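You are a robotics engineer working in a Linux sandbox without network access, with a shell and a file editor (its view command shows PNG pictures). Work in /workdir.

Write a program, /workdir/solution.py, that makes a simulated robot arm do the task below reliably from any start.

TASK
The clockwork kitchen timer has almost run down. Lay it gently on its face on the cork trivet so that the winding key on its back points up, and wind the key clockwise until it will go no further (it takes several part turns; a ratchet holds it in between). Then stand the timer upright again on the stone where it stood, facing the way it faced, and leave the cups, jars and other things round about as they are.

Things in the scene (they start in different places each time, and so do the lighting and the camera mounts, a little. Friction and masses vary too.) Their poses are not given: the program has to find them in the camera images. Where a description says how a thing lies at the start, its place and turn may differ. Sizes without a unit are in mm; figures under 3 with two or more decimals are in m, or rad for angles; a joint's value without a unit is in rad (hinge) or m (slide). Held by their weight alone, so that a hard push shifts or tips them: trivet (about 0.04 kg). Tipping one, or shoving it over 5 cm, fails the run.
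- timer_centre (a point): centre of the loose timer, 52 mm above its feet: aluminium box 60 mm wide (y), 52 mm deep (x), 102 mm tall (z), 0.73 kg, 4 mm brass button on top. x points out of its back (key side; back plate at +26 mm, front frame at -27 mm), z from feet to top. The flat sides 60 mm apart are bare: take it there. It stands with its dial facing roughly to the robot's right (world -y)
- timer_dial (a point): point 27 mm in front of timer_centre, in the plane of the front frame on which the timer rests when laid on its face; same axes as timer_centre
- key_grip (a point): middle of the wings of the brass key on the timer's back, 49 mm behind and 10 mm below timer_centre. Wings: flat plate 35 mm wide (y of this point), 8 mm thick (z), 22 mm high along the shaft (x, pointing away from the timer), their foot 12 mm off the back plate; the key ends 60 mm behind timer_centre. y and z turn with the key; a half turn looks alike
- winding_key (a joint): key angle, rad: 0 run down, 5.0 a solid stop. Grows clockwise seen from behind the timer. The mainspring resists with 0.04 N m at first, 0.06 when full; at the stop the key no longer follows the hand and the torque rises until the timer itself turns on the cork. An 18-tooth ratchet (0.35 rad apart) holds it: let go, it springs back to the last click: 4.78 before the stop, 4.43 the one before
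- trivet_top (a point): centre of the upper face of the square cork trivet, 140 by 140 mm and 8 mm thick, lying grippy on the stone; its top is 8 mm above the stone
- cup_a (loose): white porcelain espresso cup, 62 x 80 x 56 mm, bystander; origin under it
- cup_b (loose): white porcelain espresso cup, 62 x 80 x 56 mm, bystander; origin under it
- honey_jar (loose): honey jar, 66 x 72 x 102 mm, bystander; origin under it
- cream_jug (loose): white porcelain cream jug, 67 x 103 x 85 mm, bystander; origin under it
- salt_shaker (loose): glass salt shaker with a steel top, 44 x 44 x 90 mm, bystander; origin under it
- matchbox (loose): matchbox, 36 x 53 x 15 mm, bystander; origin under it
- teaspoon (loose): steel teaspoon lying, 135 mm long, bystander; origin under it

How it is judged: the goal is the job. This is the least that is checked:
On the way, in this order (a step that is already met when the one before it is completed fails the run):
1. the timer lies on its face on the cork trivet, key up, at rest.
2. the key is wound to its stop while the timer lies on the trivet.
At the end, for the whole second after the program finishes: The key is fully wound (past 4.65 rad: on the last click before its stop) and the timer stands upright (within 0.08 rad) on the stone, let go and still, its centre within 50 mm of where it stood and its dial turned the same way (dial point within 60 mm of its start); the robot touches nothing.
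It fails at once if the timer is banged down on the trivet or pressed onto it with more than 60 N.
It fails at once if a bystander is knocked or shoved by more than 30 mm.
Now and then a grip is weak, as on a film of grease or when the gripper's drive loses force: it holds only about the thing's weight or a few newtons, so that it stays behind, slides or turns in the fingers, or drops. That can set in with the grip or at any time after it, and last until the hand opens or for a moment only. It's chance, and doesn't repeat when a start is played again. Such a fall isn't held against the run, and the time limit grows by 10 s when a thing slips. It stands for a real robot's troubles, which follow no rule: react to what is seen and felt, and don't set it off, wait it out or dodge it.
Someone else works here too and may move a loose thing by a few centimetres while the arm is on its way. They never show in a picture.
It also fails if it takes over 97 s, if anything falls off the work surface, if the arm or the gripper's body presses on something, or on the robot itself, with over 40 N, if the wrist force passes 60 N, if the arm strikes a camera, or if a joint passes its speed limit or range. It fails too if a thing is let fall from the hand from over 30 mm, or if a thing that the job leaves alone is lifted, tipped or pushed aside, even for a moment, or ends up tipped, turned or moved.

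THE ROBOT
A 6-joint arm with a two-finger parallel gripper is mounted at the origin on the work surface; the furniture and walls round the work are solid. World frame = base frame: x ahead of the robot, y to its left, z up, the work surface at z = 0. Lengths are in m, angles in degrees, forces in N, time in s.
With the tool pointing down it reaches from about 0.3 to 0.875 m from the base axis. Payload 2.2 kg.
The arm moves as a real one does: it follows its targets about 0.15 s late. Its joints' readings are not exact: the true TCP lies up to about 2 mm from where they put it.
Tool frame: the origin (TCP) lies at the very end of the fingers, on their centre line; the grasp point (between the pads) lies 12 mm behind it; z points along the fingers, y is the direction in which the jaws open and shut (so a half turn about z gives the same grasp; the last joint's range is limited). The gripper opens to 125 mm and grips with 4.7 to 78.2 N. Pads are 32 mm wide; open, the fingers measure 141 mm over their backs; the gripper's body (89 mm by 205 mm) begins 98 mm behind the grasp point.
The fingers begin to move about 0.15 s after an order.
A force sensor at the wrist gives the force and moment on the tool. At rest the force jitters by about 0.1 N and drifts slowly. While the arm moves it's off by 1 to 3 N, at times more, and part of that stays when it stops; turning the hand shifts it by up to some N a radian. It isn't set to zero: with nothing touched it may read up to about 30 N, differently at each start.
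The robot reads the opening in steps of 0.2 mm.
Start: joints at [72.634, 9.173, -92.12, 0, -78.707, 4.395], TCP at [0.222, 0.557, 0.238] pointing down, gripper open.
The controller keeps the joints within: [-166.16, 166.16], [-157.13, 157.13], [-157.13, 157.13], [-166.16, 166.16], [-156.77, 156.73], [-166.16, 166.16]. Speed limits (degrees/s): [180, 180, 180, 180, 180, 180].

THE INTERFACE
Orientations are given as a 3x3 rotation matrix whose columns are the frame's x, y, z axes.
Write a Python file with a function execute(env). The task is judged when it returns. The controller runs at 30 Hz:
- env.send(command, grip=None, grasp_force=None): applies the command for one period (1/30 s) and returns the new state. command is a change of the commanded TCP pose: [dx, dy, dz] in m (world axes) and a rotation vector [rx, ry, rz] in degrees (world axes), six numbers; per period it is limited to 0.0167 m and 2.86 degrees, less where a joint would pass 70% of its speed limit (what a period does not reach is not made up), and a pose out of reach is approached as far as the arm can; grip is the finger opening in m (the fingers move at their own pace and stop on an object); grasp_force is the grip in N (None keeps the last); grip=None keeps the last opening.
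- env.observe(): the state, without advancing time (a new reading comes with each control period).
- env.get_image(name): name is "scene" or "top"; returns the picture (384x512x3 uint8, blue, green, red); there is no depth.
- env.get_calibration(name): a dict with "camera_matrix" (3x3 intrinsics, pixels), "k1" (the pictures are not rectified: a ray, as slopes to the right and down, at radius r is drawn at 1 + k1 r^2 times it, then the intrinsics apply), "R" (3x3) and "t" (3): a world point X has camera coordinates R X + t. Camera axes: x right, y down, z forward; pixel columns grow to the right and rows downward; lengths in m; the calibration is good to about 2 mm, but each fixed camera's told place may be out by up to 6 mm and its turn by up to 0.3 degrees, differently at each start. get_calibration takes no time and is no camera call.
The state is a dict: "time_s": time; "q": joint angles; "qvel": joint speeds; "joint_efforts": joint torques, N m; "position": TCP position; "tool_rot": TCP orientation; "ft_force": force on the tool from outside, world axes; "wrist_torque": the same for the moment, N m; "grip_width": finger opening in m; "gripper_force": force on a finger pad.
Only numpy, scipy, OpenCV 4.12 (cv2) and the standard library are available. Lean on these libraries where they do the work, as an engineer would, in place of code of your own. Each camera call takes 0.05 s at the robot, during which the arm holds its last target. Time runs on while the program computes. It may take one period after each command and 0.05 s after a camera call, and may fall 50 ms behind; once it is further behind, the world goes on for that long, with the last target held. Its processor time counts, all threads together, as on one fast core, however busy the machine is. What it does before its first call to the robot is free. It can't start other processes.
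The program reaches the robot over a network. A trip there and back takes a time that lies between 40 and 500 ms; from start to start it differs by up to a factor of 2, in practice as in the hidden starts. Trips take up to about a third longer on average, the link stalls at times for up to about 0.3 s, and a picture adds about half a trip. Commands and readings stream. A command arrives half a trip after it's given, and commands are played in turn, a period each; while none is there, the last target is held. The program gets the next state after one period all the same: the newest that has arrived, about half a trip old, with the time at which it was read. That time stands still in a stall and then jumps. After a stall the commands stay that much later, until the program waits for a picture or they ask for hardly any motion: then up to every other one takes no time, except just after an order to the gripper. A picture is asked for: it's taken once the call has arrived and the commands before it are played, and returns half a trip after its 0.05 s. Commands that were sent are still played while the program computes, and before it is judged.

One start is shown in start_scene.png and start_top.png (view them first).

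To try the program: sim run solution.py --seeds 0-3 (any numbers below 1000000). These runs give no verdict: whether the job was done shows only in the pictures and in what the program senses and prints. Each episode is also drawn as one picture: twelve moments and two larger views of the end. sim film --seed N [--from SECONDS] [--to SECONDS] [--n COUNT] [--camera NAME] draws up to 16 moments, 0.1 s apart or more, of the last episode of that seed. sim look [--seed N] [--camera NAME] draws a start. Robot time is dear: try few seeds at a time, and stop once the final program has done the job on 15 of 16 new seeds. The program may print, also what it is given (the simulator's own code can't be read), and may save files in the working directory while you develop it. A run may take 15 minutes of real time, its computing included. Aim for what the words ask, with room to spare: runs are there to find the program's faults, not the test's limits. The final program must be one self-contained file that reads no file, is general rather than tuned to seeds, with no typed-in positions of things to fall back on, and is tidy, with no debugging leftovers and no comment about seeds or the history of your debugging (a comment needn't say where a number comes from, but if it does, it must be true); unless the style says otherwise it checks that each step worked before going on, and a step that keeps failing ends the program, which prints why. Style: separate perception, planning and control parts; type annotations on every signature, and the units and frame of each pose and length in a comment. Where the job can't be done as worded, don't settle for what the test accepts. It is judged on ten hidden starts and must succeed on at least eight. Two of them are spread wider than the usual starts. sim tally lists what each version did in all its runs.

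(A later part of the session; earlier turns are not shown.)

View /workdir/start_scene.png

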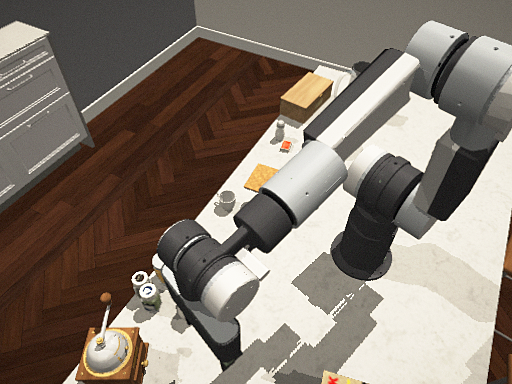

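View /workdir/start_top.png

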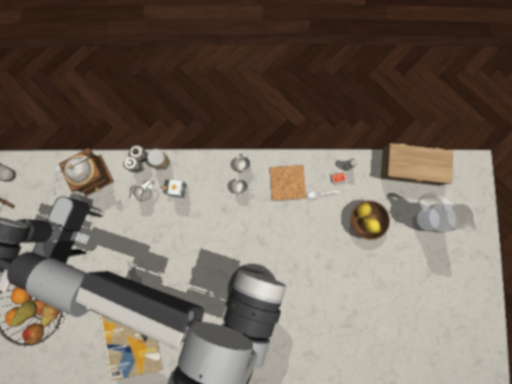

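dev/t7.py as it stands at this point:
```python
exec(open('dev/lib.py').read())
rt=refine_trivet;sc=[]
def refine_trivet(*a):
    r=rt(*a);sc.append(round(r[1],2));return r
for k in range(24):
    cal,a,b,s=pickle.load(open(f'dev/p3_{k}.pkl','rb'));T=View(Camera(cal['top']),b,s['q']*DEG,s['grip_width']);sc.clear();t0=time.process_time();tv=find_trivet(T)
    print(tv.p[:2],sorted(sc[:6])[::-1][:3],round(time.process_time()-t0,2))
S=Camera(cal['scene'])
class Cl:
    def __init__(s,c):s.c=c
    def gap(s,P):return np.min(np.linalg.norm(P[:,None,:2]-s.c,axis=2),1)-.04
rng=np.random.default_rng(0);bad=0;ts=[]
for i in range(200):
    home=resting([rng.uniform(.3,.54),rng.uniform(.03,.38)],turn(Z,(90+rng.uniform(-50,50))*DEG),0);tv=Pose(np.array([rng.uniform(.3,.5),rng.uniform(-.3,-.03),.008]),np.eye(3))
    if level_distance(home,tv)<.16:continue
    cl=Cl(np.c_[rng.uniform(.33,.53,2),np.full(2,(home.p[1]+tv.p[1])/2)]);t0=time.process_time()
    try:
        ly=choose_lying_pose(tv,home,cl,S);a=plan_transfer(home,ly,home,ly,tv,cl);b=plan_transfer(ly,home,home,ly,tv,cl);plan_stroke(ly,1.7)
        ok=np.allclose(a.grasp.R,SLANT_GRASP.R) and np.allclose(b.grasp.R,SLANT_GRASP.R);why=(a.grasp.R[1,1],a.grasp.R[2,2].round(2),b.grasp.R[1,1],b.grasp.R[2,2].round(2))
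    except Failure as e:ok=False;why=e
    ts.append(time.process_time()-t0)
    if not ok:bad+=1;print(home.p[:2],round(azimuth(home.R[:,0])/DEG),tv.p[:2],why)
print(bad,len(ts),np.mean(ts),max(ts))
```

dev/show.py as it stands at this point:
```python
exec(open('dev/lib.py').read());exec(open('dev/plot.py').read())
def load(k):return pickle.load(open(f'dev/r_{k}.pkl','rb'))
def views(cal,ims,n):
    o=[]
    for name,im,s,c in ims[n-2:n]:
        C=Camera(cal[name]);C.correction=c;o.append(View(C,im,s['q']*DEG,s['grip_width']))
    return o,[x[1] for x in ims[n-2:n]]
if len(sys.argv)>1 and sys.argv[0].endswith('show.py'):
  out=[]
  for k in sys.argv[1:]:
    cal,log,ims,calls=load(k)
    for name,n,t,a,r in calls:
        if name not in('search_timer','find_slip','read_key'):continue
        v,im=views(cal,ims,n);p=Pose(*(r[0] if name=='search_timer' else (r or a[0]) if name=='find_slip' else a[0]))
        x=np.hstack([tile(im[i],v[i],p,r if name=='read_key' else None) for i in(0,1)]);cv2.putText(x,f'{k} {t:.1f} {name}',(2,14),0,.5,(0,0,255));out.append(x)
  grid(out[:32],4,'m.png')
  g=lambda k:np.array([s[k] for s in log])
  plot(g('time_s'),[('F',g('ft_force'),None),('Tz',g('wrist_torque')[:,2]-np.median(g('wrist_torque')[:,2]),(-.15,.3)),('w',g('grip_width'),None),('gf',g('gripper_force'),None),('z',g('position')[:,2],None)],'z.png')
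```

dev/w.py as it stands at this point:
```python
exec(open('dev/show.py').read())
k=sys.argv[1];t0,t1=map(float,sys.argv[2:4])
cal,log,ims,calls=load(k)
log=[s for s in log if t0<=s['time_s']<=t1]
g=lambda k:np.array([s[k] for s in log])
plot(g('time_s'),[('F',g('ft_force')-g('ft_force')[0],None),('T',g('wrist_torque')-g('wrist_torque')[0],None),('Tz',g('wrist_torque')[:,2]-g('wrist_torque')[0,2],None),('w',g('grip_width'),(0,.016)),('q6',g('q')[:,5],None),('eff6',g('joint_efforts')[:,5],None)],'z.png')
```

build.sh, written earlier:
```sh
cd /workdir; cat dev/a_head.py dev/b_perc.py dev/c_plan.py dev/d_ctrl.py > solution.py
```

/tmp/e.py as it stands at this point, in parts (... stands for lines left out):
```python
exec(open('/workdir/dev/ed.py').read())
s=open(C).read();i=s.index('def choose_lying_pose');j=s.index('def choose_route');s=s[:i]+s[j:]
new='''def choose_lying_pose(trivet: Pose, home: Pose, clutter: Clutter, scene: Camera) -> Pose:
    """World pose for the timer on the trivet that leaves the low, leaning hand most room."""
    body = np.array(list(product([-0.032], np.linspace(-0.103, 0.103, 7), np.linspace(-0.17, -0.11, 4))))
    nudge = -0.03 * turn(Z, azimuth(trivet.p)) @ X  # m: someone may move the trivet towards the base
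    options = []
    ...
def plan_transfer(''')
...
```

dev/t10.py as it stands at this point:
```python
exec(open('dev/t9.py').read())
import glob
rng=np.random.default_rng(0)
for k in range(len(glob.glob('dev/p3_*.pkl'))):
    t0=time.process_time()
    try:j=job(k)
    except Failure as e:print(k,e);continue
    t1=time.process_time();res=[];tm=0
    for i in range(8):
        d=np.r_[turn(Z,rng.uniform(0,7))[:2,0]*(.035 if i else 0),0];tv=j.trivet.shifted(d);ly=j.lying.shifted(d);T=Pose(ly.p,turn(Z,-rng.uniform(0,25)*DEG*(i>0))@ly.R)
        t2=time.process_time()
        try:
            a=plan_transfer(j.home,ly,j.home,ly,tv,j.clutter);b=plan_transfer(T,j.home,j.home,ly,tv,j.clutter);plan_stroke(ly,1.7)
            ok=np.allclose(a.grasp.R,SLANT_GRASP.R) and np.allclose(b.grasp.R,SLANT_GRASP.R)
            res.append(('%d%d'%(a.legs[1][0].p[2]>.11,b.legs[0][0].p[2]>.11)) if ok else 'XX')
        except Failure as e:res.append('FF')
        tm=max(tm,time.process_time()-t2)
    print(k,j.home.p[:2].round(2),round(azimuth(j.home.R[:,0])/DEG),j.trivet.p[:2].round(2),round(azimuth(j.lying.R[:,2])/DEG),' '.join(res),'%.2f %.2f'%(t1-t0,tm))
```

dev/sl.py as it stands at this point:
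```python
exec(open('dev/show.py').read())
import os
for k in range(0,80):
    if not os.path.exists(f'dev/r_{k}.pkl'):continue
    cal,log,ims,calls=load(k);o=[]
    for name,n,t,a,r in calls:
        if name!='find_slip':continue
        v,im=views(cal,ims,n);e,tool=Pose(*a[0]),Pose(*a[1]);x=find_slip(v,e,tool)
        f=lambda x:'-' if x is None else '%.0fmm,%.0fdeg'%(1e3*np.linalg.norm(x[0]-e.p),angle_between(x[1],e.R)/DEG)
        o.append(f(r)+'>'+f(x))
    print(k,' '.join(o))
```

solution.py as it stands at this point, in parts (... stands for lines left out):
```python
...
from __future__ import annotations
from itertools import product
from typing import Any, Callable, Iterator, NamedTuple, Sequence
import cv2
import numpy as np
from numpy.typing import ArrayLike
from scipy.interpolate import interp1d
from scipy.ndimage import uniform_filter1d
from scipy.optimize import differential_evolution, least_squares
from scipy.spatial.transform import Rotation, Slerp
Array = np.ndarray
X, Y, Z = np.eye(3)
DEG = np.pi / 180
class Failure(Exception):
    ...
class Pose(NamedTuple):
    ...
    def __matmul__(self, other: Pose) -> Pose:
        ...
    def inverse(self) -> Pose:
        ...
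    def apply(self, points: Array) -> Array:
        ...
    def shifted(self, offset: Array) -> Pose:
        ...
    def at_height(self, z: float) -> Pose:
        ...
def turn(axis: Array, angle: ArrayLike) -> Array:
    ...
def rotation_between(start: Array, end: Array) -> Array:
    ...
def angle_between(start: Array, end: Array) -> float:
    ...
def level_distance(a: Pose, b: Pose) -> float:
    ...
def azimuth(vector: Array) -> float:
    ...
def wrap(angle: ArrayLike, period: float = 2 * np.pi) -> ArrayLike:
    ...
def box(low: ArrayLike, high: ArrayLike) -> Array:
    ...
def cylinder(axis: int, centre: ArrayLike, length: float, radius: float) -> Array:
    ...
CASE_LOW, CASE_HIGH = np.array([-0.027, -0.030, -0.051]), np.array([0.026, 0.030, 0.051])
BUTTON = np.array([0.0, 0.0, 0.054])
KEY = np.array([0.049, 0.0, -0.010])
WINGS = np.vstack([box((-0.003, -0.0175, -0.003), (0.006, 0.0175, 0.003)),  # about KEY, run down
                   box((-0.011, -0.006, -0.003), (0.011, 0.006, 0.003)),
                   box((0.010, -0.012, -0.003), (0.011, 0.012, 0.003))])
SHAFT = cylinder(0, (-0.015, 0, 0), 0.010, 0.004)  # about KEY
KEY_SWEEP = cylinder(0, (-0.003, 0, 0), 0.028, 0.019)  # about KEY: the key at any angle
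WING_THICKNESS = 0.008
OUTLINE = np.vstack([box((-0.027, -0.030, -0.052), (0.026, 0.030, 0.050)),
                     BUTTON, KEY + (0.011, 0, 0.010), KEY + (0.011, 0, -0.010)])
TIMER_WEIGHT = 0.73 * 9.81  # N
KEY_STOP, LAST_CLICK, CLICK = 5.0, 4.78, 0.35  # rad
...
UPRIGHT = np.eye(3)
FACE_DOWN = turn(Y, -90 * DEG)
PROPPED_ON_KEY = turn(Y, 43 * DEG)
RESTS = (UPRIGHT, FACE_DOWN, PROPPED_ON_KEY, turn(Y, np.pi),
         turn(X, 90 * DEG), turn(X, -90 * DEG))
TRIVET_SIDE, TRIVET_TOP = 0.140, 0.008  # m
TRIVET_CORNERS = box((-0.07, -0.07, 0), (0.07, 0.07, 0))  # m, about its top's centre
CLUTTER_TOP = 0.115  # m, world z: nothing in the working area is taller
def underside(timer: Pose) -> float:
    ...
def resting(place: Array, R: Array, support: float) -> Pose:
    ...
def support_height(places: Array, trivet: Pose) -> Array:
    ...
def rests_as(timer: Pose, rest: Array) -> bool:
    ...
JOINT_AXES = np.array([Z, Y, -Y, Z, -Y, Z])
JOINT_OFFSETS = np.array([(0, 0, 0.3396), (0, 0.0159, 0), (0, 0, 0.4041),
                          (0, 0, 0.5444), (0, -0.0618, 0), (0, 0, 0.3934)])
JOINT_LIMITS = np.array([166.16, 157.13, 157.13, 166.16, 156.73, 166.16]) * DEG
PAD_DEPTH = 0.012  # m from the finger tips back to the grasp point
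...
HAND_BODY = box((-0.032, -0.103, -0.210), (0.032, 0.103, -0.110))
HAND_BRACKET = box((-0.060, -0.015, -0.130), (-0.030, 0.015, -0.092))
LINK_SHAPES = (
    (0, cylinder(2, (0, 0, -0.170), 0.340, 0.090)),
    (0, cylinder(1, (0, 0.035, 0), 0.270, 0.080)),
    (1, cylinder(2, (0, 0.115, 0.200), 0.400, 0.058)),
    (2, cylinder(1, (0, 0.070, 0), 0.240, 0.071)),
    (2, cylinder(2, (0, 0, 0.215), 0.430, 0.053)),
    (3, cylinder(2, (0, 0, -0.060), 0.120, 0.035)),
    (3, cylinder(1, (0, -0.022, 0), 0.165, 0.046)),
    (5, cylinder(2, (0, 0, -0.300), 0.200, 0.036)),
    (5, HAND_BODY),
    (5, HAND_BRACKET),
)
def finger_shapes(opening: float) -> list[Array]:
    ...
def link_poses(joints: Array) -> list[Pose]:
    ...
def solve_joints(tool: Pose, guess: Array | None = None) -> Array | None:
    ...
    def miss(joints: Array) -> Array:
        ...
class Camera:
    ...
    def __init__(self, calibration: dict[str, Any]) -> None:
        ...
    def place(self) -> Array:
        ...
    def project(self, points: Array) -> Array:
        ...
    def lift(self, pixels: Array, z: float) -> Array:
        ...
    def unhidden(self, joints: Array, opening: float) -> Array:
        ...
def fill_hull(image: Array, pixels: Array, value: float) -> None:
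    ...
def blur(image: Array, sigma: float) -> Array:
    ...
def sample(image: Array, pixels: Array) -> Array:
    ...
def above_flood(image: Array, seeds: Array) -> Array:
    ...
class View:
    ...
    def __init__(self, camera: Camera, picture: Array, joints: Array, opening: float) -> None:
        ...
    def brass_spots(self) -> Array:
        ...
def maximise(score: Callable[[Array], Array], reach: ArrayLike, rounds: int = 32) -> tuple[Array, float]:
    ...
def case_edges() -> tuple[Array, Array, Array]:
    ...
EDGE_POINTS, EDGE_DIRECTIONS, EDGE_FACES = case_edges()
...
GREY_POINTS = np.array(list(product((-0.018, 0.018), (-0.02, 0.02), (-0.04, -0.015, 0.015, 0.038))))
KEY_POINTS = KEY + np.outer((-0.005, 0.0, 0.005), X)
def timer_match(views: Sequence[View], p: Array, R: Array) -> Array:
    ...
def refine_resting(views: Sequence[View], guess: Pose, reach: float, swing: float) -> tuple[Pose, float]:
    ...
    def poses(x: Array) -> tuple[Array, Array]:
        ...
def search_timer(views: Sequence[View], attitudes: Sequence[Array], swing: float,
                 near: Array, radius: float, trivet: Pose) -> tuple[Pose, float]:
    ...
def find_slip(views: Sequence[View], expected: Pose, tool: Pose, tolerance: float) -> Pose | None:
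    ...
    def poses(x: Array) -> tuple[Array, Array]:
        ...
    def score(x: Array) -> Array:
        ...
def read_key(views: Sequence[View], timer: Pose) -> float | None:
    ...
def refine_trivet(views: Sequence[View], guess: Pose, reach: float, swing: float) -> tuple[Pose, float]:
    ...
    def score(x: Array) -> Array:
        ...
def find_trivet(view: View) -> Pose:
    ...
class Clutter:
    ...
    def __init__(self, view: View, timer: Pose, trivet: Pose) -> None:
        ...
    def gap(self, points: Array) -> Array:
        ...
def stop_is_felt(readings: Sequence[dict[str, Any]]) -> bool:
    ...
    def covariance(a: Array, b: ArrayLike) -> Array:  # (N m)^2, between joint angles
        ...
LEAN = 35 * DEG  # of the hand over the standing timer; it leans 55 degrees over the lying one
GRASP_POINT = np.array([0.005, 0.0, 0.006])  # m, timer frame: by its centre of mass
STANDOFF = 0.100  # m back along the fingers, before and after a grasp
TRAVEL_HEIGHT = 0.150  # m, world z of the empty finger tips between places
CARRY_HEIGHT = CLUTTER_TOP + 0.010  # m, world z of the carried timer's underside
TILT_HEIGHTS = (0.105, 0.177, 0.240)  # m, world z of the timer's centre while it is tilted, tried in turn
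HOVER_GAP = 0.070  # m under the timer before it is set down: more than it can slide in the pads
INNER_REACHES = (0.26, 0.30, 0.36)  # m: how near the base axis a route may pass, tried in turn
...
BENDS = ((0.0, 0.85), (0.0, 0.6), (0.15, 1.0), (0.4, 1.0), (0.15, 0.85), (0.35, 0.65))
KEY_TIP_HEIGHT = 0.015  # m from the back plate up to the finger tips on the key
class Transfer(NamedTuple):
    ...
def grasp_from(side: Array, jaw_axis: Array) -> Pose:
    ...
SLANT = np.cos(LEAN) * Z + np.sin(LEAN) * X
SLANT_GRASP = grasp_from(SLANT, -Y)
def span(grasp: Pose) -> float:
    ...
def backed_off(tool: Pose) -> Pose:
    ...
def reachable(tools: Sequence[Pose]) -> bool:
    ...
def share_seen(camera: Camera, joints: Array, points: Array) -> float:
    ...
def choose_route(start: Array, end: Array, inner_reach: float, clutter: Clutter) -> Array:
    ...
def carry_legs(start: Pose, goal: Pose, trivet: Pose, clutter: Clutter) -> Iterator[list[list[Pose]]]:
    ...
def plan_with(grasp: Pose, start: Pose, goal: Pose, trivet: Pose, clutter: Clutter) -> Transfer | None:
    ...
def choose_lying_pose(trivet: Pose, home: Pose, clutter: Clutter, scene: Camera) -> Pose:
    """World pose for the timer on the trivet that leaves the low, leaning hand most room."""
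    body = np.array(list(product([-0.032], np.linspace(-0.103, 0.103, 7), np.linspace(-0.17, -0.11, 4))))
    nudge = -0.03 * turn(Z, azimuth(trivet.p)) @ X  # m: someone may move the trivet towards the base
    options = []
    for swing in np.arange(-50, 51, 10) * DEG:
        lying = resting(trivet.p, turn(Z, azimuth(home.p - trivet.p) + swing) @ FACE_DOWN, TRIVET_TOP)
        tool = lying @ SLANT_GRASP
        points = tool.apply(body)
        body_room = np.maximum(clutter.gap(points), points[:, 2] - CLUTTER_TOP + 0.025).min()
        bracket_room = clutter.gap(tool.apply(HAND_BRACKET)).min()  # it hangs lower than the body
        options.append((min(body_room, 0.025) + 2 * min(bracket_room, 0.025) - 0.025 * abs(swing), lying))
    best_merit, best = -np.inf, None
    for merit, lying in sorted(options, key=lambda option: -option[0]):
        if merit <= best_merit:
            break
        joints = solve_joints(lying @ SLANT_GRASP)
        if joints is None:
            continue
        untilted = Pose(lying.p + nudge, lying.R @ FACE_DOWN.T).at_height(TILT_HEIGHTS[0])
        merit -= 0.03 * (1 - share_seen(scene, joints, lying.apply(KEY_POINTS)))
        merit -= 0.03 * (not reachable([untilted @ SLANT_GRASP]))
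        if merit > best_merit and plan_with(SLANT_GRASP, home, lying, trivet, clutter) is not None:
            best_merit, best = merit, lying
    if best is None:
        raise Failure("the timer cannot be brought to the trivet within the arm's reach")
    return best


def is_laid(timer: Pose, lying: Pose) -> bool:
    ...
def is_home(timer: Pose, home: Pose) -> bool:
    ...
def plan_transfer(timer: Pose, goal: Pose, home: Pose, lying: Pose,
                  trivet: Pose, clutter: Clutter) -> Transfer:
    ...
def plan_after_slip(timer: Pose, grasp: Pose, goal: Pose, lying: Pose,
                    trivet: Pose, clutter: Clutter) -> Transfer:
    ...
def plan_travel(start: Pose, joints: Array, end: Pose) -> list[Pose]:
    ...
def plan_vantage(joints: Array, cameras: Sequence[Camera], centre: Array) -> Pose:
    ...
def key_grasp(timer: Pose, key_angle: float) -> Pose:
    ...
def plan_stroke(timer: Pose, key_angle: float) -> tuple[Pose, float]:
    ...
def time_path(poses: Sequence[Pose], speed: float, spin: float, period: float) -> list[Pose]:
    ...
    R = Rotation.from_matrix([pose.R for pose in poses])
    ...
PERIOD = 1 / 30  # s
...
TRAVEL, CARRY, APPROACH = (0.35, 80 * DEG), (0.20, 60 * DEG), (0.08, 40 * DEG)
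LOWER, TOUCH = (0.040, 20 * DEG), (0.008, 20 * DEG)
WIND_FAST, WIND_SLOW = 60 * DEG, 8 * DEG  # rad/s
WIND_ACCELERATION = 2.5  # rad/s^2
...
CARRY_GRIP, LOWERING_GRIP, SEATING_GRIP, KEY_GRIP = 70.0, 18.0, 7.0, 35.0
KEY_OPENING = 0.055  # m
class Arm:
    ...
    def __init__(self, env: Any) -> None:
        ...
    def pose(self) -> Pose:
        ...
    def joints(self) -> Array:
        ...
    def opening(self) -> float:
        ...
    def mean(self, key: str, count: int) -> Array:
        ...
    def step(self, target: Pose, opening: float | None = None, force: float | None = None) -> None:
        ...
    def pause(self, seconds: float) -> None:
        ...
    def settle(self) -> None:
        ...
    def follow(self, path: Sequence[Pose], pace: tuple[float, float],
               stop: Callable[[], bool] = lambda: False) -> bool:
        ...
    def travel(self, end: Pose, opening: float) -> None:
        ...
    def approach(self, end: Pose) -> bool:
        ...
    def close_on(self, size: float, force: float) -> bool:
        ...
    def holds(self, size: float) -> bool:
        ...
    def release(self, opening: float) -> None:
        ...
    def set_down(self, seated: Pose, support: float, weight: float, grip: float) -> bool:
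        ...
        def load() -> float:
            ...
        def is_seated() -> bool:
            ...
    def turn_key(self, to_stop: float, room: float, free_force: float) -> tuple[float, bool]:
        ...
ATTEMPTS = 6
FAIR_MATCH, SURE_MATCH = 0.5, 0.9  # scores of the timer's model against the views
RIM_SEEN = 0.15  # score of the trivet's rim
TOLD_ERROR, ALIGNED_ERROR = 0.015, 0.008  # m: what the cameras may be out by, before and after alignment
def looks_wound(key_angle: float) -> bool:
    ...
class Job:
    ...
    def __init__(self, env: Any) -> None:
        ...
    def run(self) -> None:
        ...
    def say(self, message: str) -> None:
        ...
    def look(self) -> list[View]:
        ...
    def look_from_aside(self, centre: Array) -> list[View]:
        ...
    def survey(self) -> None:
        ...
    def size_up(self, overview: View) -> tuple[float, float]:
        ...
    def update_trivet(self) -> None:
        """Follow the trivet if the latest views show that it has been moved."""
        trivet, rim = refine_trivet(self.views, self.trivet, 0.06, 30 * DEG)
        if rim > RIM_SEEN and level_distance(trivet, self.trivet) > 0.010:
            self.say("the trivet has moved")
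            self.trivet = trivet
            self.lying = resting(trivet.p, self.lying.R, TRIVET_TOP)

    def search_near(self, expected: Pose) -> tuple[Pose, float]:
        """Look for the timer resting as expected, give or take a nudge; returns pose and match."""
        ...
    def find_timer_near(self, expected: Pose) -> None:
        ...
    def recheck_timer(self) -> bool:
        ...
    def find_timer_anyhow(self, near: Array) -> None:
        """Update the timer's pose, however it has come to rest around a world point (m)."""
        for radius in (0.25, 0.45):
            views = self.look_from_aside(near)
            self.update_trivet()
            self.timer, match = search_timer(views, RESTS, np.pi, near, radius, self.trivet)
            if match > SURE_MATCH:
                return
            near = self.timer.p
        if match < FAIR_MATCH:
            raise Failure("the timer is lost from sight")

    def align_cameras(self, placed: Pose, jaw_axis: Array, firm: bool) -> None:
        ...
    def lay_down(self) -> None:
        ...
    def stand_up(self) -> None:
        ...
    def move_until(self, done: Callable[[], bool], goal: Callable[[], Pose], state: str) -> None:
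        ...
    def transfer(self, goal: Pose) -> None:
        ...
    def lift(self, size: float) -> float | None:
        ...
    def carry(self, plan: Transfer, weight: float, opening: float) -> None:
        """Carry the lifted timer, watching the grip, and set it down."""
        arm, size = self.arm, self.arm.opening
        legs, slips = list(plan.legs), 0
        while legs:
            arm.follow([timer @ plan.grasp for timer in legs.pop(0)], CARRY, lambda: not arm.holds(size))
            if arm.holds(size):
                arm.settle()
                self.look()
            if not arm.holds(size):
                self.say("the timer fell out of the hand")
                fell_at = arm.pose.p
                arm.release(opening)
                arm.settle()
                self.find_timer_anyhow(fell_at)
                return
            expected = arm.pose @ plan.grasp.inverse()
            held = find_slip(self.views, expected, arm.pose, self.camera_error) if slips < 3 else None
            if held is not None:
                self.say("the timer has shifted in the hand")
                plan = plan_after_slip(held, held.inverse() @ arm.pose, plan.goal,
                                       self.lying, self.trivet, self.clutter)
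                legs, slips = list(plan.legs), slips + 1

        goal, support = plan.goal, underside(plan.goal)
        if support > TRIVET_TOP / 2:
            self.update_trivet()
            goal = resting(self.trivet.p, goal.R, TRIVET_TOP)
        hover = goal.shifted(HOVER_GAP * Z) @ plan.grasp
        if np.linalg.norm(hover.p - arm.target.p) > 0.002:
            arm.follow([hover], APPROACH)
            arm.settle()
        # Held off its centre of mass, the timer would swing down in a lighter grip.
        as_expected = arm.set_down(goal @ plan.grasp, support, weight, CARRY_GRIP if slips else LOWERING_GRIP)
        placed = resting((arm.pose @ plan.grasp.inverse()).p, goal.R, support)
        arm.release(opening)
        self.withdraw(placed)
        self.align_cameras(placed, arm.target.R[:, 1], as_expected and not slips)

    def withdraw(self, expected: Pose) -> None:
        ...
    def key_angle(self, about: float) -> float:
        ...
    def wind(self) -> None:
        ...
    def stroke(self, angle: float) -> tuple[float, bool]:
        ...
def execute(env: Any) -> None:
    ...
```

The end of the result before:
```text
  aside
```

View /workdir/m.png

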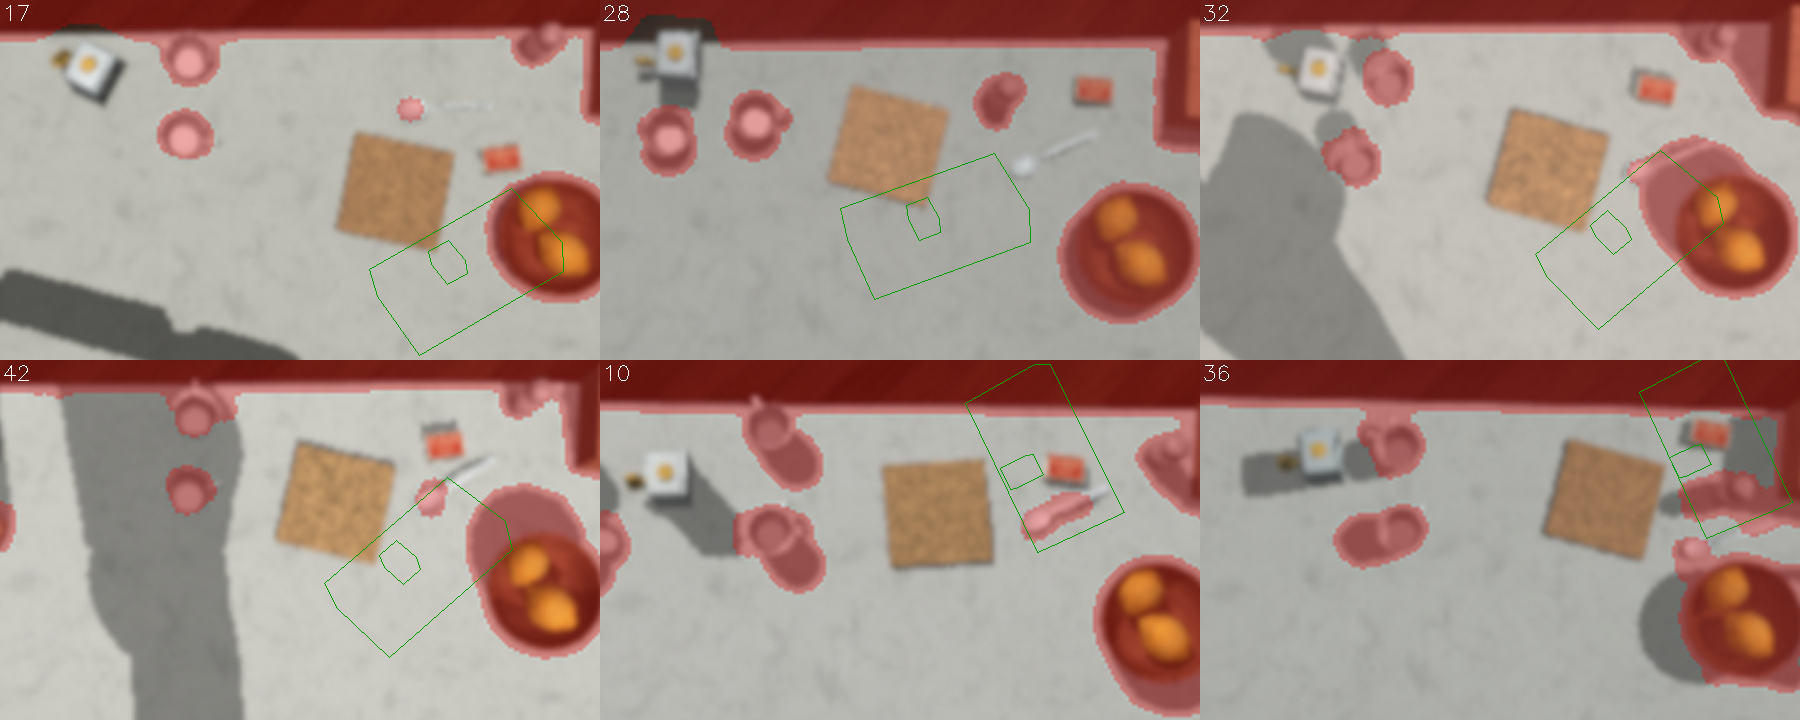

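```bash
cd /workdir && cat > dev/t12.py <<'EOF'
exec(open('dev/t9.py').read())
def raw(tool,guess):
    def miss(q):
        r=link_poses(q)[-1];return np.r_[r.p-tool.p,.2*(r.R-tool.R).ravel()]
    return least_squares(miss,guess,method='lm').x
def selfgap(q):
    L=link_poses(q);seg=lambda l,a,b:L[l].apply(np.linspace(a,b,20))
    fixed=[(seg(0,(0,0,-.34),(0,0,0)),.09),(seg(0,(0,-.1,0),(0,.17,0)),.08),(seg(1,(0,.115,0),(0,.115,.25)),.058)]
    mov=[(seg(3,(0,-.105,0),(0,.06,0)),.046),(seg(5,(0,0,-.4),(0,0,-.2)),.036),(seg(5,(0,-.09,-.16),(0,.09,-.16)),.06),(seg(2,(0,0,.3),(0,0,.54)),.053)]
    return min(np.linalg.norm(a[:,None]-b,axis=2).min()-r-s for a,r in fixed for b,s in mov)
for k in(17,28,32):
    j=job(k);q=solve_joints(j.lying@SLANT_GRASP)
    for n,sw in((0,0),(0,10),(0,25),(.035,0),(.035,10),(.035,25)):
        T=Pose(j.lying.p-n*turn(Z,azimuth(j.lying.p))@X,turn(Z,-sw*DEG)@j.lying.R)
        for t in(backed_off(T@SLANT_GRASP),T.at_height(.105)@SLANT_GRASP):
            x=raw(t,q);print(k,n,sw,(x/DEG).round(),'wrist %.3f body %.3f gap %.3f'%(np.linalg.norm(t.apply(-JOINT_OFFSETS[-1])[:2]),np.linalg.norm(t.apply(HAND_BODY)[:,:2],axis=1).min(),selfgap(x)),solve_joints(t,q) is not None)
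EOF
python3 dev/t12.py
```

```text
17 0 0 [ -88.   13. -122.   47.  -82. -141.] wrist 0.443 body 0.279 gap 0.144 True
17 0 0 [ -79.    7. -127.   53.  -77. -135.] wrist 0.407 body 0.279 gap 0.146 True
17 0 10 [ -93.    5. -131.   51.  -78. -139.] wrist 0.381 body 0.243 gap 0.107 True
17 0 10 [ -81.   -0. -134.   58.  -73. -132.] wrist 0.354 body 0.248 gap 0.129 True
17 0 25 [ -99.   -9. -144.   56.  -74. -134.] wrist 0.283 body 0.177 gap 0.063 True
17 0 25 [ -83.  -14. -146.   64.  -66. -125.] wrist 0.272 body 0.216 gap 0.085 True
17 0.035 0 [ -92.   11. -125.   45.  -83. -143.] wrist 0.424 body 0.247 gap 0.114 True
17 0.035 0 [ -82.    4. -130.   51.  -79. -137.] wrist 0.384 body 0.247 gap 0.112 True
17 0.035 10 [ -97.    3. -133.   48.  -80. -141.] wrist 0.365 body 0.214 gap 0.077 True
17 0.035 10 [ -85.   -4. -138.   55.  -75. -134.] wrist 0.332 body 0.216 gap 0.095 True
17 0.035 25 [-105.  -12. -146.   53.  -77. -137.] wrist 0.271 body 0.148 gap 0.030 False
17 0.035 25 [ -88.  -19. -149.   61.  -70. -126.] wrist 0.250 body 0.181 gap 0.065 False
28 0 0 [ -78.  -10. -145.   59.  -71. -132.] wrist 0.279 body 0.188 gap 0.080 True
28 0 0 [ -63.  -14. -145.   66.  -62. -123.] wrist 0.275 body 0.235 gap 0.089 True
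28 0 10 [ -80.  -26. -155.   62.  -68. -123.] wrist 0.209 body 0.161 gap 0.026 False
28 0 10 [ -60.  -27. -153.   69.  -55. -114.] wrist 0.221 body 0.229 gap 0.039 False
28 0 25 [ -74.  -79. -175.   55.  -73.  -83.] wrist 0.105 body 0.162 gap -0.102 False
28 0 25 [ -38.  -65. -170.   49.  -36.  -63.] wrist 0.151 body 0.244 gap -0.068 False
28 0.035 0 [ -84.  -13. -147.   56.  -75. -134.] wrist 0.264 body 0.158 gap 0.046 False
28 0.035 0 [ -68.  -18. -149.   63.  -66. -124.] wrist 0.252 body 0.200 gap 0.067 False
28 0.035 10 [ -88.  -31. -158.   58.  -74. -125.] wrist 0.197 body 0.127 gap 0.010 False
28 0.035 10 [ -66.  -35. -158.   65.  -61. -112.] wrist 0.197 body 0.194 gap 0.012 False
28 0.035 25 [ -91.  -76. -175.   56.  -86.  -95.] wrist 0.093 body 0.129 gap -0.102 False
28 0.035 25 [ -48.  -86. -175.   44.  -55.  -57.] wrist 0.121 body 0.210 gap -0.106 False
  aside
32 0 0 [ -81.   16. -119.   46.  -83. -141.] wrist 0.467 body 0.291 gap 0.160 True
32 0 0 [ -72.    9. -124.   52.  -79. -136.] wrist 0.429 body 0.291 gap 0.155 True
32 0 10 [ -85.    9. -127.   50.  -80. -139.] wrist 0.407 body 0.260 gap 0.122 True
32 0 10 [ -74.    3. -131.   56.  -75. -133.] wrist 0.376 body 0.261 gap 0.136 True
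32 0 25 [ -91.   -5. -141.   55.  -75. -136.] wrist 0.310 body 0.194 gap 0.074 True
32 0 25 [ -77.  -10. -142.   62.  -68. -127.] wrist 0.294 body 0.223 gap 0.104 True
32 0.035 0 [ -84.   13. -122.   44.  -84. -143.] wrist 0.447 body 0.259 gap 0.131 True
32 0.035 0 [ -75.    6. -128.   50.  -80. -138.] wrist 0.404 body 0.259 gap 0.122 True
32 0.035 10 [ -89.    6. -130.   47.  -81. -142.] wrist 0.389 body 0.229 gap 0.092 True
32 0.035 10 [ -78.   -0. -135.   54.  -77. -135.] wrist 0.353 body 0.229 gap 0.102 True
32 0.035 25 [ -97.   -7. -143.   52.  -78. -138.] wrist 0.297 body 0.167 gap 0.042 False
32 0.035 25 [ -82.  -14. -146.   60.  -71. -128.] wrist 0.273 body 0.190 gap 0.079 True
```

```bash
cd /workdir && cat > /tmp/e.py <<'EOF'
exec(open('/workdir/dev/ed.py').read())
edit(C,"""        merit -= 0.03 * (not reachable([untilted @ SLANT_GRASP]))
""","""        merit -= 0.02 * (not reachable([untilted @ SLANT_GRASP, backed_off(wound @ SLANT_GRASP)]))
""","""        untilted = Pose(lying.p + nudge, lying.R @ FACE_DOWN.T).at_height(TILT_HEIGHTS[0])
""","""        untilted = Pose(lying.p + nudge, lying.R @ FACE_DOWN.T).at_height(TILT_HEIGHTS[0])
        wound = Pose(lying.p + nudge, turn(-Z, 10 * DEG) @ lying.R)  # winding turns it a little
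""")
edit(D,"""            self.lying = resting(trivet.p, self.lying.R, TRIVET_TOP)
""","""            self.lying = resting(trivet.p, self.lying.R, TRIVET_TOP)
            if plan_with(SLANT_GRASP, self.home, self.lying, trivet, self.clutter) is None:
                self.lying = choose_lying_pose(trivet, self.home, self.clutter, self.cameras["scene"])
""","""            self.update_trivet()
            goal = resting(self.trivet.p, goal.R, TRIVET_TOP)
""","""            relative = self.lying.inverse() @ goal
            self.update_trivet()
            goal = self.lying @ relative
""")
EOF
python3 /tmp/e.py; sh dev/build.sh; awk 'length>110{print FILENAME": "FNR": "length}' solution.py
python3 - <<'EOF'
s=open('/workdir/dev/t10.py').read()
s=s.replace("ly=j.lying.shifted(d);T=","ly=j.lying.shifted(d)\n        if plan_with(SLANT_GRASP,j.home,ly,tv,j.clutter) is None:ly=choose_lying_pose(tv,j.home,j.clutter,j.cameras['scene'])\n        T=")
s=s.replace("if ok else 'XX'","if ok else 'XX' if np.allclose(a.grasp.R,SLANT_GRASP.R) else 'AA'")
open('/workdir/dev/t10.py','w').write(s)
EOF
python3 dev/t10.py | grep -v "aside\|00 00 00 00 00 00 00 00"; python3 dev/t7.py | tail -8;  sim run dev/run.py --seeds 201-203,207 | grep -v drawn
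```

```text
10 [0.44 0.17] 91 [ 0.41 -0.18] -65 00 10 00 00 00 00 00 00 0.31 0.17
17 [0.5  0.16] 62 [ 0.34 -0.25] -151 00 00 00 XX 00 00 00 XX 0.29 0.40
24 [0.42 0.15] 97 [ 0.37 -0.23] -77 00 00 00 00 00 00 00 10 0.68 0.16
28 [0.53 0.14] 87 [ 0.42 -0.14] -141 00 00 00 00 00 XX 00 00 0.26 0.36
32 [0.48 0.09] 75 [ 0.36 -0.22] -141 00 XX 00 00 00 00 00 00 0.52 0.40
[ 0.3397 -0.2495] [0.58, 0.27, 0.2] 0.1
[ 0.4098 -0.1542] [0.62, 0.17, 0.16] 0.1
[ 0.4283 -0.104 ] [0.61, 0.21, 0.18] 0.1
[ 0.457  -0.2181] [0.57, 0.2, 0.18] 0.1
[ 0.4447 -0.1855] [0.61, 0.31, 0.22] 0.11
[ 0.4795 -0.2294] [0.61, 0.2, 0.19] 0.1
[ 0.4503 -0.252 ] [0.59, 0.23, 0.23] 0.1
0 193 0.10780382453886014 0.20491113600000155
seed 201: ran (64.5 s, 1.92 s of it while the program computed)
  peaks (forces smoothed over 0.04 s; joint_speed as a share of its limit): {'wrist_N': 11.5, 'joint_speed': 0.53}
  printed:
         0.4 search_timer [453  62  52] up[0. 0. 1.] y159 2.83
         4.2 search_timer [456  64  52] up[0. 0. 1.] y161 3.30
         8.5 lift 6.80
        11.8 find_slip [ 458 -194  172] up[0.39 0.   0.92] y170
     11.8 s  the timer has shifted in the hand
        13.5 find_slip [ 452 -226  119] up[-0.06 -0.    1.  ] y170
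     13.5 s  the timer has shifted in the hand
        15.2 find_slip None
        18.3 find_slip None
        24.4 search_timer [ 455 -202   35] up[1. 0. 0.] y170 2.82
       align [-0.1 -9.6  0. ] seat z 0.7 False
     24.4 s  the timer is laid on the trivet
        24.4 read_key 2.02
        27.1 search_timer [ 456 -202   35] up[1. 0. 0.] y170 1.24
        35.7 turn_key 2.92 True to_stop 2.85
        38.1 search_timer [ 455 -200   35] up[1. 0. 0.] y168 1.36
        38.1 read_key 1.54
     38.1 s  the key was turned to 5.07 rad, met its stop and is seen at 4.68 rad
        42.2 search_timer [ 456 -201   35] up[1. 0. 0.] y169 2.87
        46.2 lift 6.76
        49.6 find_slip None
        53.1 find_slip None
        59.9 search_timer [458  65  52] up[0. 0. 1.] y165 3.04
       align [-0.7 -1.8 -0. ] seat z -3.6 True
     59.9 s  the timer is standing in its place
       END 59.9
    rec 23
seed 202: ran (64.41 s, 1.87 s of it while the program computed)
  peaks (forces smoothed over 0.04 s; joint_speed as a share of its limit): {'wrist_N': 11.87, 'joint_speed': 0.55}
  printed:
         0.4 search_timer [416 150  52] up[0. 0. 1.] y-174 2.00
         3.2 search_timer [412 150  52] up[0. 0. 1.] y-173 3.03
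         5.7 search_timer [414 150  52] up[0. 0. 1.] y-173 1.41
         9.8 lift 6.64
        13.7 find_slip None
        17.1 find_slip None
        24.3 search_timer [ 371 -224   35] up[1. 0. 0.] y-167 1.99
       align [-4.2 -0.3  0. ] seat z -5.3 True
     24.3 s  the timer is laid on the trivet
        24.3 read_key 1.61
        26.7 search_timer [ 366 -227   35] up[1. 0. 0.] y-167 1.48
        35.7 turn_key 3.36 True to_stop 3.27
        37.8 search_timer [ 367 -224   35] up[1. 0. 0.] y-167 1.57
        37.8 read_key 1.61
     37.8 s  the key was turned to 5.09 rad, met its stop and is seen at 4.75 rad
        41.7 search_timer [ 367 -224   35] up[1. 0. 0.] y-167 2.05
        45.8 lift 6.85
        49.1 find_slip None
        53.2 find_slip None
        60.1 search_timer [407 148  52] up[0. 0. 1.] y-172 1.46
       align [3.4 1.  0. ] seat z -3.2 True
     60.1 s  the timer is standing in its place
       END 60.1
    rec 21
seed 203: ran (64.25 s, 1.46 s of it while the program computed)
  peaks (forces smoothed over 0.04 s; joint_speed as a share of its limit): {'wrist_N': 10.26, 'joint_speed': 0.55}; upsets: ['trivet was moved 23 mm at 10.5 s']
  printed:
         0.4 search_timer [438 257  52] up[0. 0. 1.] y157 1.24
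         3.5 search_timer [439 256  52] up[0. 0. 1.] y159 2.36
         7.9 lift 6.46
        11.7 find_slip None
        15.4 find_slip None
     15.4 s  the trivet has moved
        23.1 search_timer [425 -43  35] up[1. 0. 0.] y170 3.09
       align [-3.3 -2.1  0. ] seat z -0.5 True
     23.1 s  the timer is laid on the trivet
        23.1 read_key 1.54
        25.8 search_timer [420 -45  35] up[1. 0. 0.] y169 2.04
        35.3 turn_key 3.46 True to_stop 3.34
        37.6 search_timer [419 -41  35] up[1. 0. 0.] y166 2.17
        37.6 read_key 1.54
     37.6 s  the key was turned to 5.11 rad, met its stop and is seen at 4.68 rad
        41.9 search_timer [420 -42  35] up[1. 0. 0.] y166 3.04
        46.2 lift 6.12
        49.4 find_slip None
        53.3 find_slip None
        60.0 search_timer [435 255  52] up[0. 0. 1.] y159 2.29
       align [ 1.4 -0.9  0. ] seat z -2.8 True
     60.0 s  the timer is standing in its place
       END 60.0
    rec 24
seed 207: ran (63.48 s, 1.48 s of it while the program computed)
  peaks (forces smoothed over 0.04 s; joint_speed as a share of its limit): {'wrist_N': 11.77, 'joint_speed': 0.52}; upsets: ['trivet was moved 16 mm at 10.0 s']
  printed:
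         0.4 search_timer [387 276  52] up[0. 0. 1.] y-150 1.62
         3.4 search_timer [387 276  52] up[0. 0. 1.] y-150 1.67
         7.6 lift 7.35
        12.1 find_slip None
        15.6 find_slip None
     15.6 s  the trivet has moved
        23.2 search_timer [ 416 -160   35] up[1. 0. 0.] y-166 1.99
       align [4.5 5.6 0. ] seat z -4.1 True
     23.2 s  the timer is laid on the trivet
        23.2 read_key 1.88
        25.7 search_timer [ 421 -155   35] up[1. 0. 0.] y-167 1.77
        34.5 turn_key 3.07 True to_stop 2.99
        36.8 search_timer [ 421 -154   35] up[1. 0. 0.] y-168 1.85
        36.8 read_key 1.54
     36.8 s  the key was turned to 5.08 rad, met its stop and is seen at 4.68 rad
        40.9 search_timer [ 421 -154   35] up[1. 0. 0.] y-166 2.00
        45.0 lift 7.09
        48.2 find_slip None
        53.1 find_slip None
        59.5 search_timer [390 283  52] up[0. 0. 1.] y-150 1.57
       align [ 1.3 -1.   0. ] seat z -1.8 True
     59.5 s  the timer is standing in its place
       END 59.5
    rec 22
4 run
```

```bash
cd /workdir && python3 dev/show.py 23; cp m.png m1.png; python3 dev/w.py 22 28 37
```

View /workdir/m1.png

View /workdir/z.png

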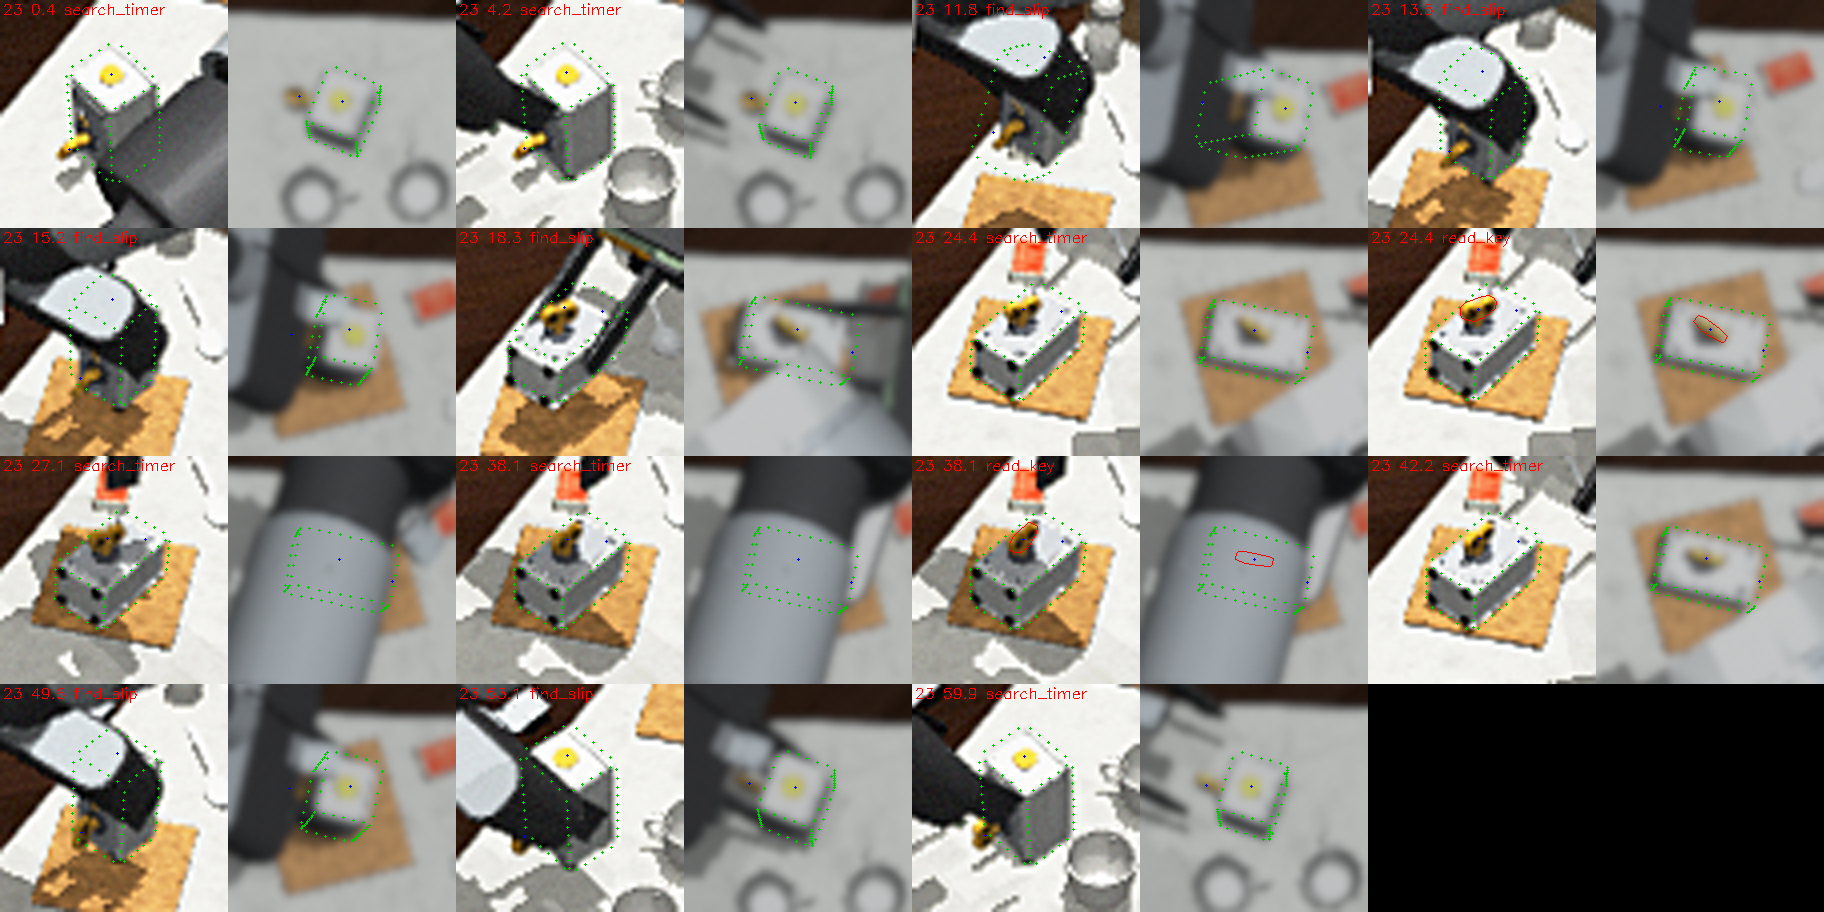

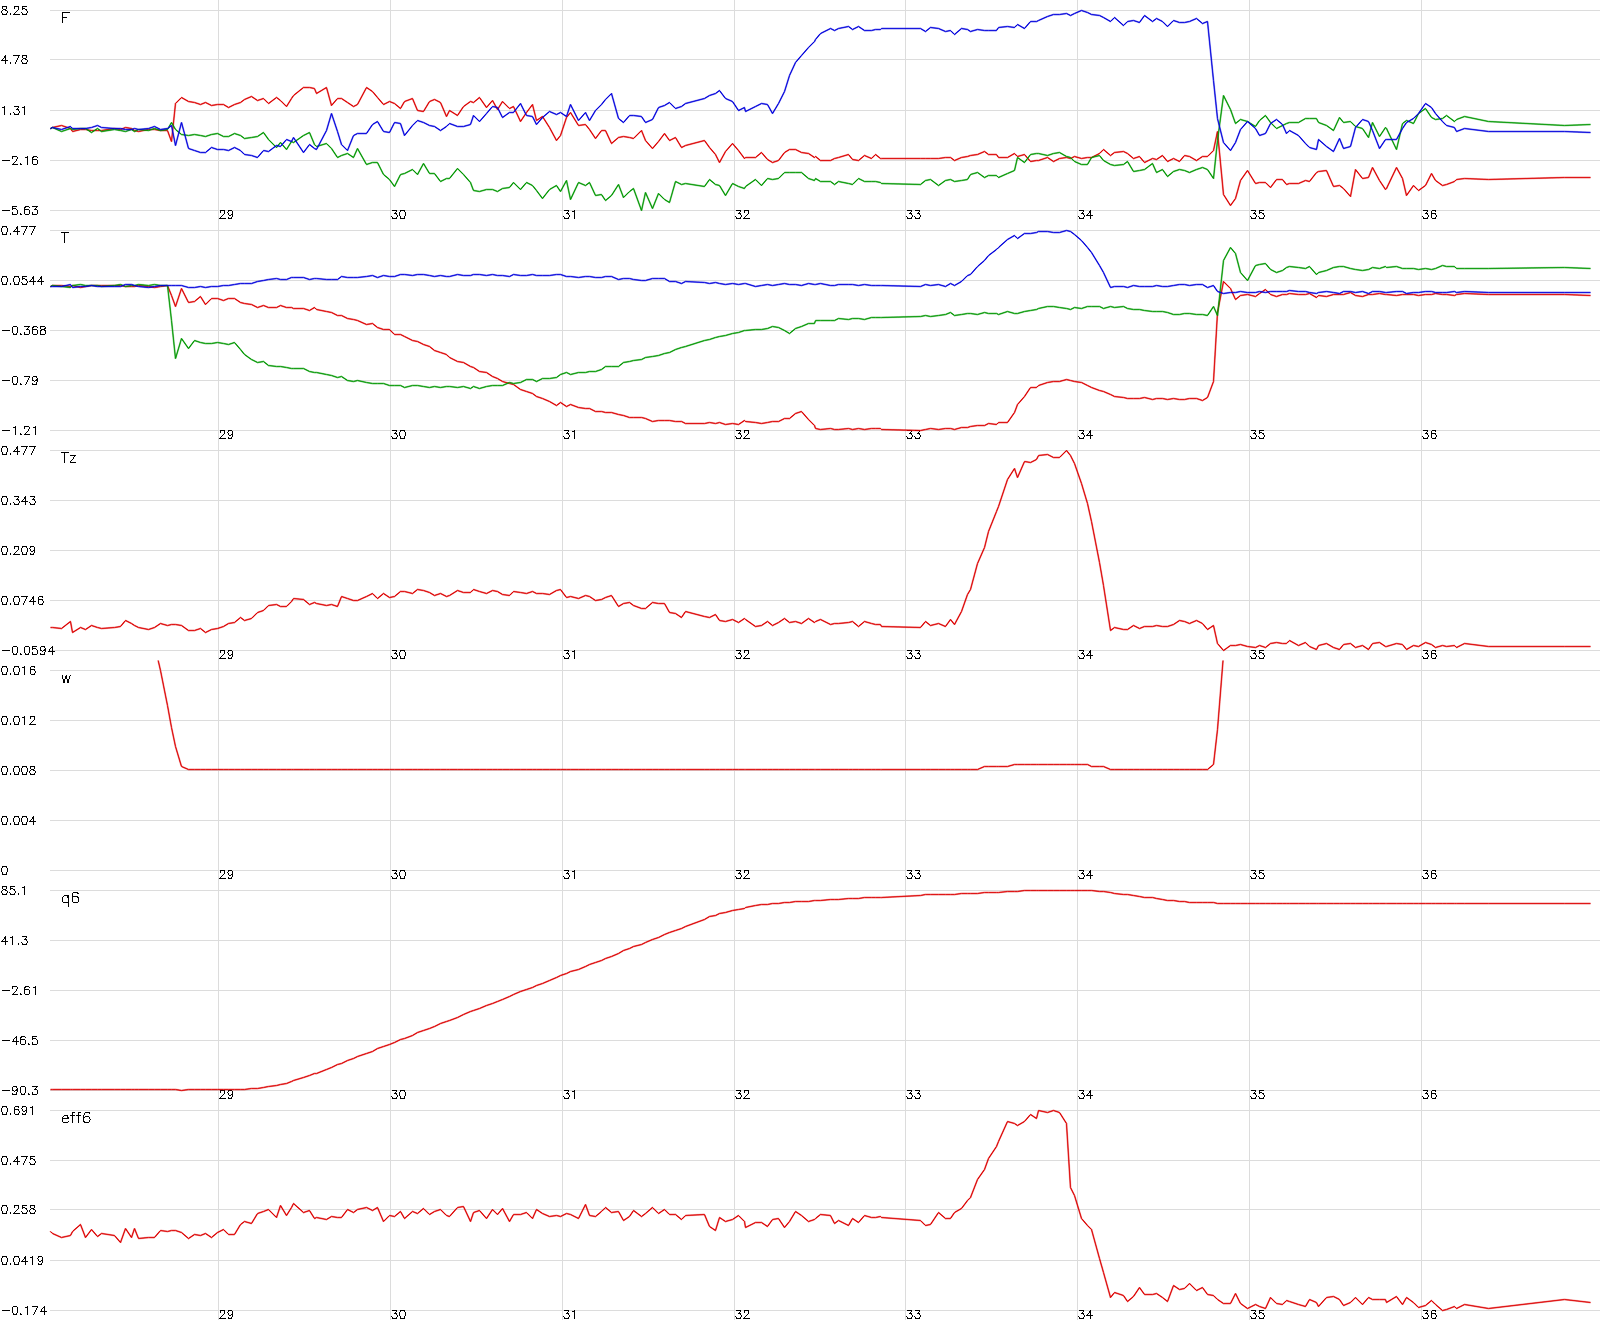

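```bash
cd /workdir && cat > dev/sl.py <<'EOF'
exec(open('dev/show.py').read())
import os
def fs(views,expected,tool,tol):
    def poses(x):return expected.p + x[:, :3] @ tool.R.T, turn(tool.R[:, 1], x[:, 3]) @ expected.R
    def score(x):return timer_match(views, *poses(x)) - (4.0 * np.linalg.norm(x[:, :3], axis=1) + 0.2 * np.abs(x[:, 3]))
    x0, m0 = maximise(score, (tol, 0.010, tol, 5 * DEG), 50)
    x,m=max([maximise(score, r, 50) for r in ((0.025, 0.010, 0.025, 25 * DEG),(0.050, 0.010, 0.050, 70 * DEG))],key=lambda f:f[1])
    return m0,m,x
for k in range(0,80):
    if not os.path.exists(f'dev/r_{k}.pkl'):continue
    cal,log,ims,calls=load(k);o=[];wound=False;ks=[]
    for name,n,t,a,r in calls:
        if name=='turn_key':wound=r[1] and abs(r[0]-a[0]-.1)<.15
        if name=='lift':wound=False
        if name=='search_timer' and wound:
            v,im=views(cal,ims,n);p=Pose(*r[0]);f=lambda x:'  - ' if x is None else '%.2f'%(4.78+wrap(x-4.78,np.pi))
            ks.append('/'.join(f(read_key(x,p)) for x in(v[:1],v[1:],v)))
        if name!='find_slip':continue
        v,im=views(cal,ims,n);e,tool=Pose(*a[0]),Pose(*a[1]);m0,m,x=fs(v,e,tool,a[2] if len(a)>2 else .015)
        o.append('%.2f'%m0+('(+%.2f %.0fmm %.0fd)'%(m-m0,1e3*np.linalg.norm(x[[0,2]]),x[3]/DEG) if m-m0>.05 else ''))
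    print(k,' '.join(o),' | ',ks)
EOF
python3 dev/sl.py
```

```text
0 1.95 1.51 0.98  |  ['4.61/  - /4.61', '4.68/4.68/4.68']
1 1.35  |  ['4.61/  - /4.61', '4.61/  - /4.61', '4.54/  - /4.54', '4.61/  - /4.61', '4.61/  - /4.61', '4.54/  - /4.54', '4.61/  - /4.61', '4.61/  - /4.61', '4.61/  - /4.61']
2 0.96 0.88 1.59  |  ['4.61/  - /4.61', '4.61/  - /4.61']
3 0.89 1.05 0.53  |  ['4.75/  - /4.75', '4.68/4.82/4.75']
4 2.21 0.46 0.82(+0.12 12mm 9d)  |  ['4.68/  - /4.68', '4.68/4.75/4.75']
5 2.13 1.75 0.84  |  ['4.89/  - /4.89', '4.89/  - /4.89', '4.75/  - /4.75', '4.75/4.82/4.75']
6 0.71(+0.13 3mm 11d) 0.64 1.54  |  ['4.75/  - /4.75', '4.75/4.75/4.75']
7 1.06 1.44 1.42(+0.12 16mm -3d)  |  ['4.75/  - /4.75', '4.75/  - /4.75', '4.75/  - /4.75', '4.68/4.75/4.75', '4.75/  - /4.75']
8 1.19(+0.08 25mm -2d) 1.46 0.55 0.90  |  ['4.75/  - /4.75', '4.82/4.68/4.75']
9 0.53(+0.23 7mm 21d) 0.82(+1.05 35mm 25d) 2.94 0.79 0.74  |  ['4.68/  - /4.68', '4.68/  - /4.68']
10 1.98 0.65(+1.25 31mm 30d) 2.84 0.48 1.43  |  ['4.75/  - /4.75', '4.75/4.75/4.75']
11 0.13 1.41 1.31  |  ['4.68/  - /4.68', '4.68/  - /4.68']
12   |  []
13 1.16(+0.49 27mm 1d) 1.90 3.01(+0.08 14mm -7d) 2.69 1.09 0.95  |  ['4.68/  - /4.68', '4.68/4.75/4.75']
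14 0.13 1.39 0.01 0.98(+0.12 29mm -1d)  |  ['4.75/  - /4.75', '4.75/  - /4.75']
15 1.02(+0.06 3mm -13d) 2.59 0.95 1.33 1.00  |  ['4.68/  - /4.68', '4.68/4.75/4.75']
16 0.83 0.91 1.07  |  ['4.75/  - /4.75', '4.75/  - /4.75']
17 0.32 1.21 0.45 0.86  |  ['4.75/  - /4.75', '4.75/  - /4.75']
18 1.34 0.97 1.07 0.83  |  ['4.75/  - /4.75', '4.68/  - /4.68']
19 0.86 1.73 1.66 1.20 1.30  |  ['4.68/  - /4.68', '4.61/4.75/4.68']
20 0.85 1.74 0.87 1.17(+0.08 14mm -1d)  |  ['4.68/  - /4.68', '4.68/4.75/4.68']
21 0.76 1.26 0.31 0.81  |  ['4.75/  - /4.75', '4.75/  - /4.75']
22 0.41 1.28 0.36 1.00  |  ['4.68/  - /4.68', '4.75/  - /4.75']
23 0.91(+0.26 19mm 23d) 0.33(+0.29 20mm -27d) 0.81 0.71 0.98 1.74  |  ['4.68/  - /4.68', '4.75/  - /4.75']
24 1.44 1.24 0.98(+0.08 18mm 4d) 1.46(+0.13 10mm -5d)  |  ['4.68/  - /4.68', '4.68/4.75/4.75']
```

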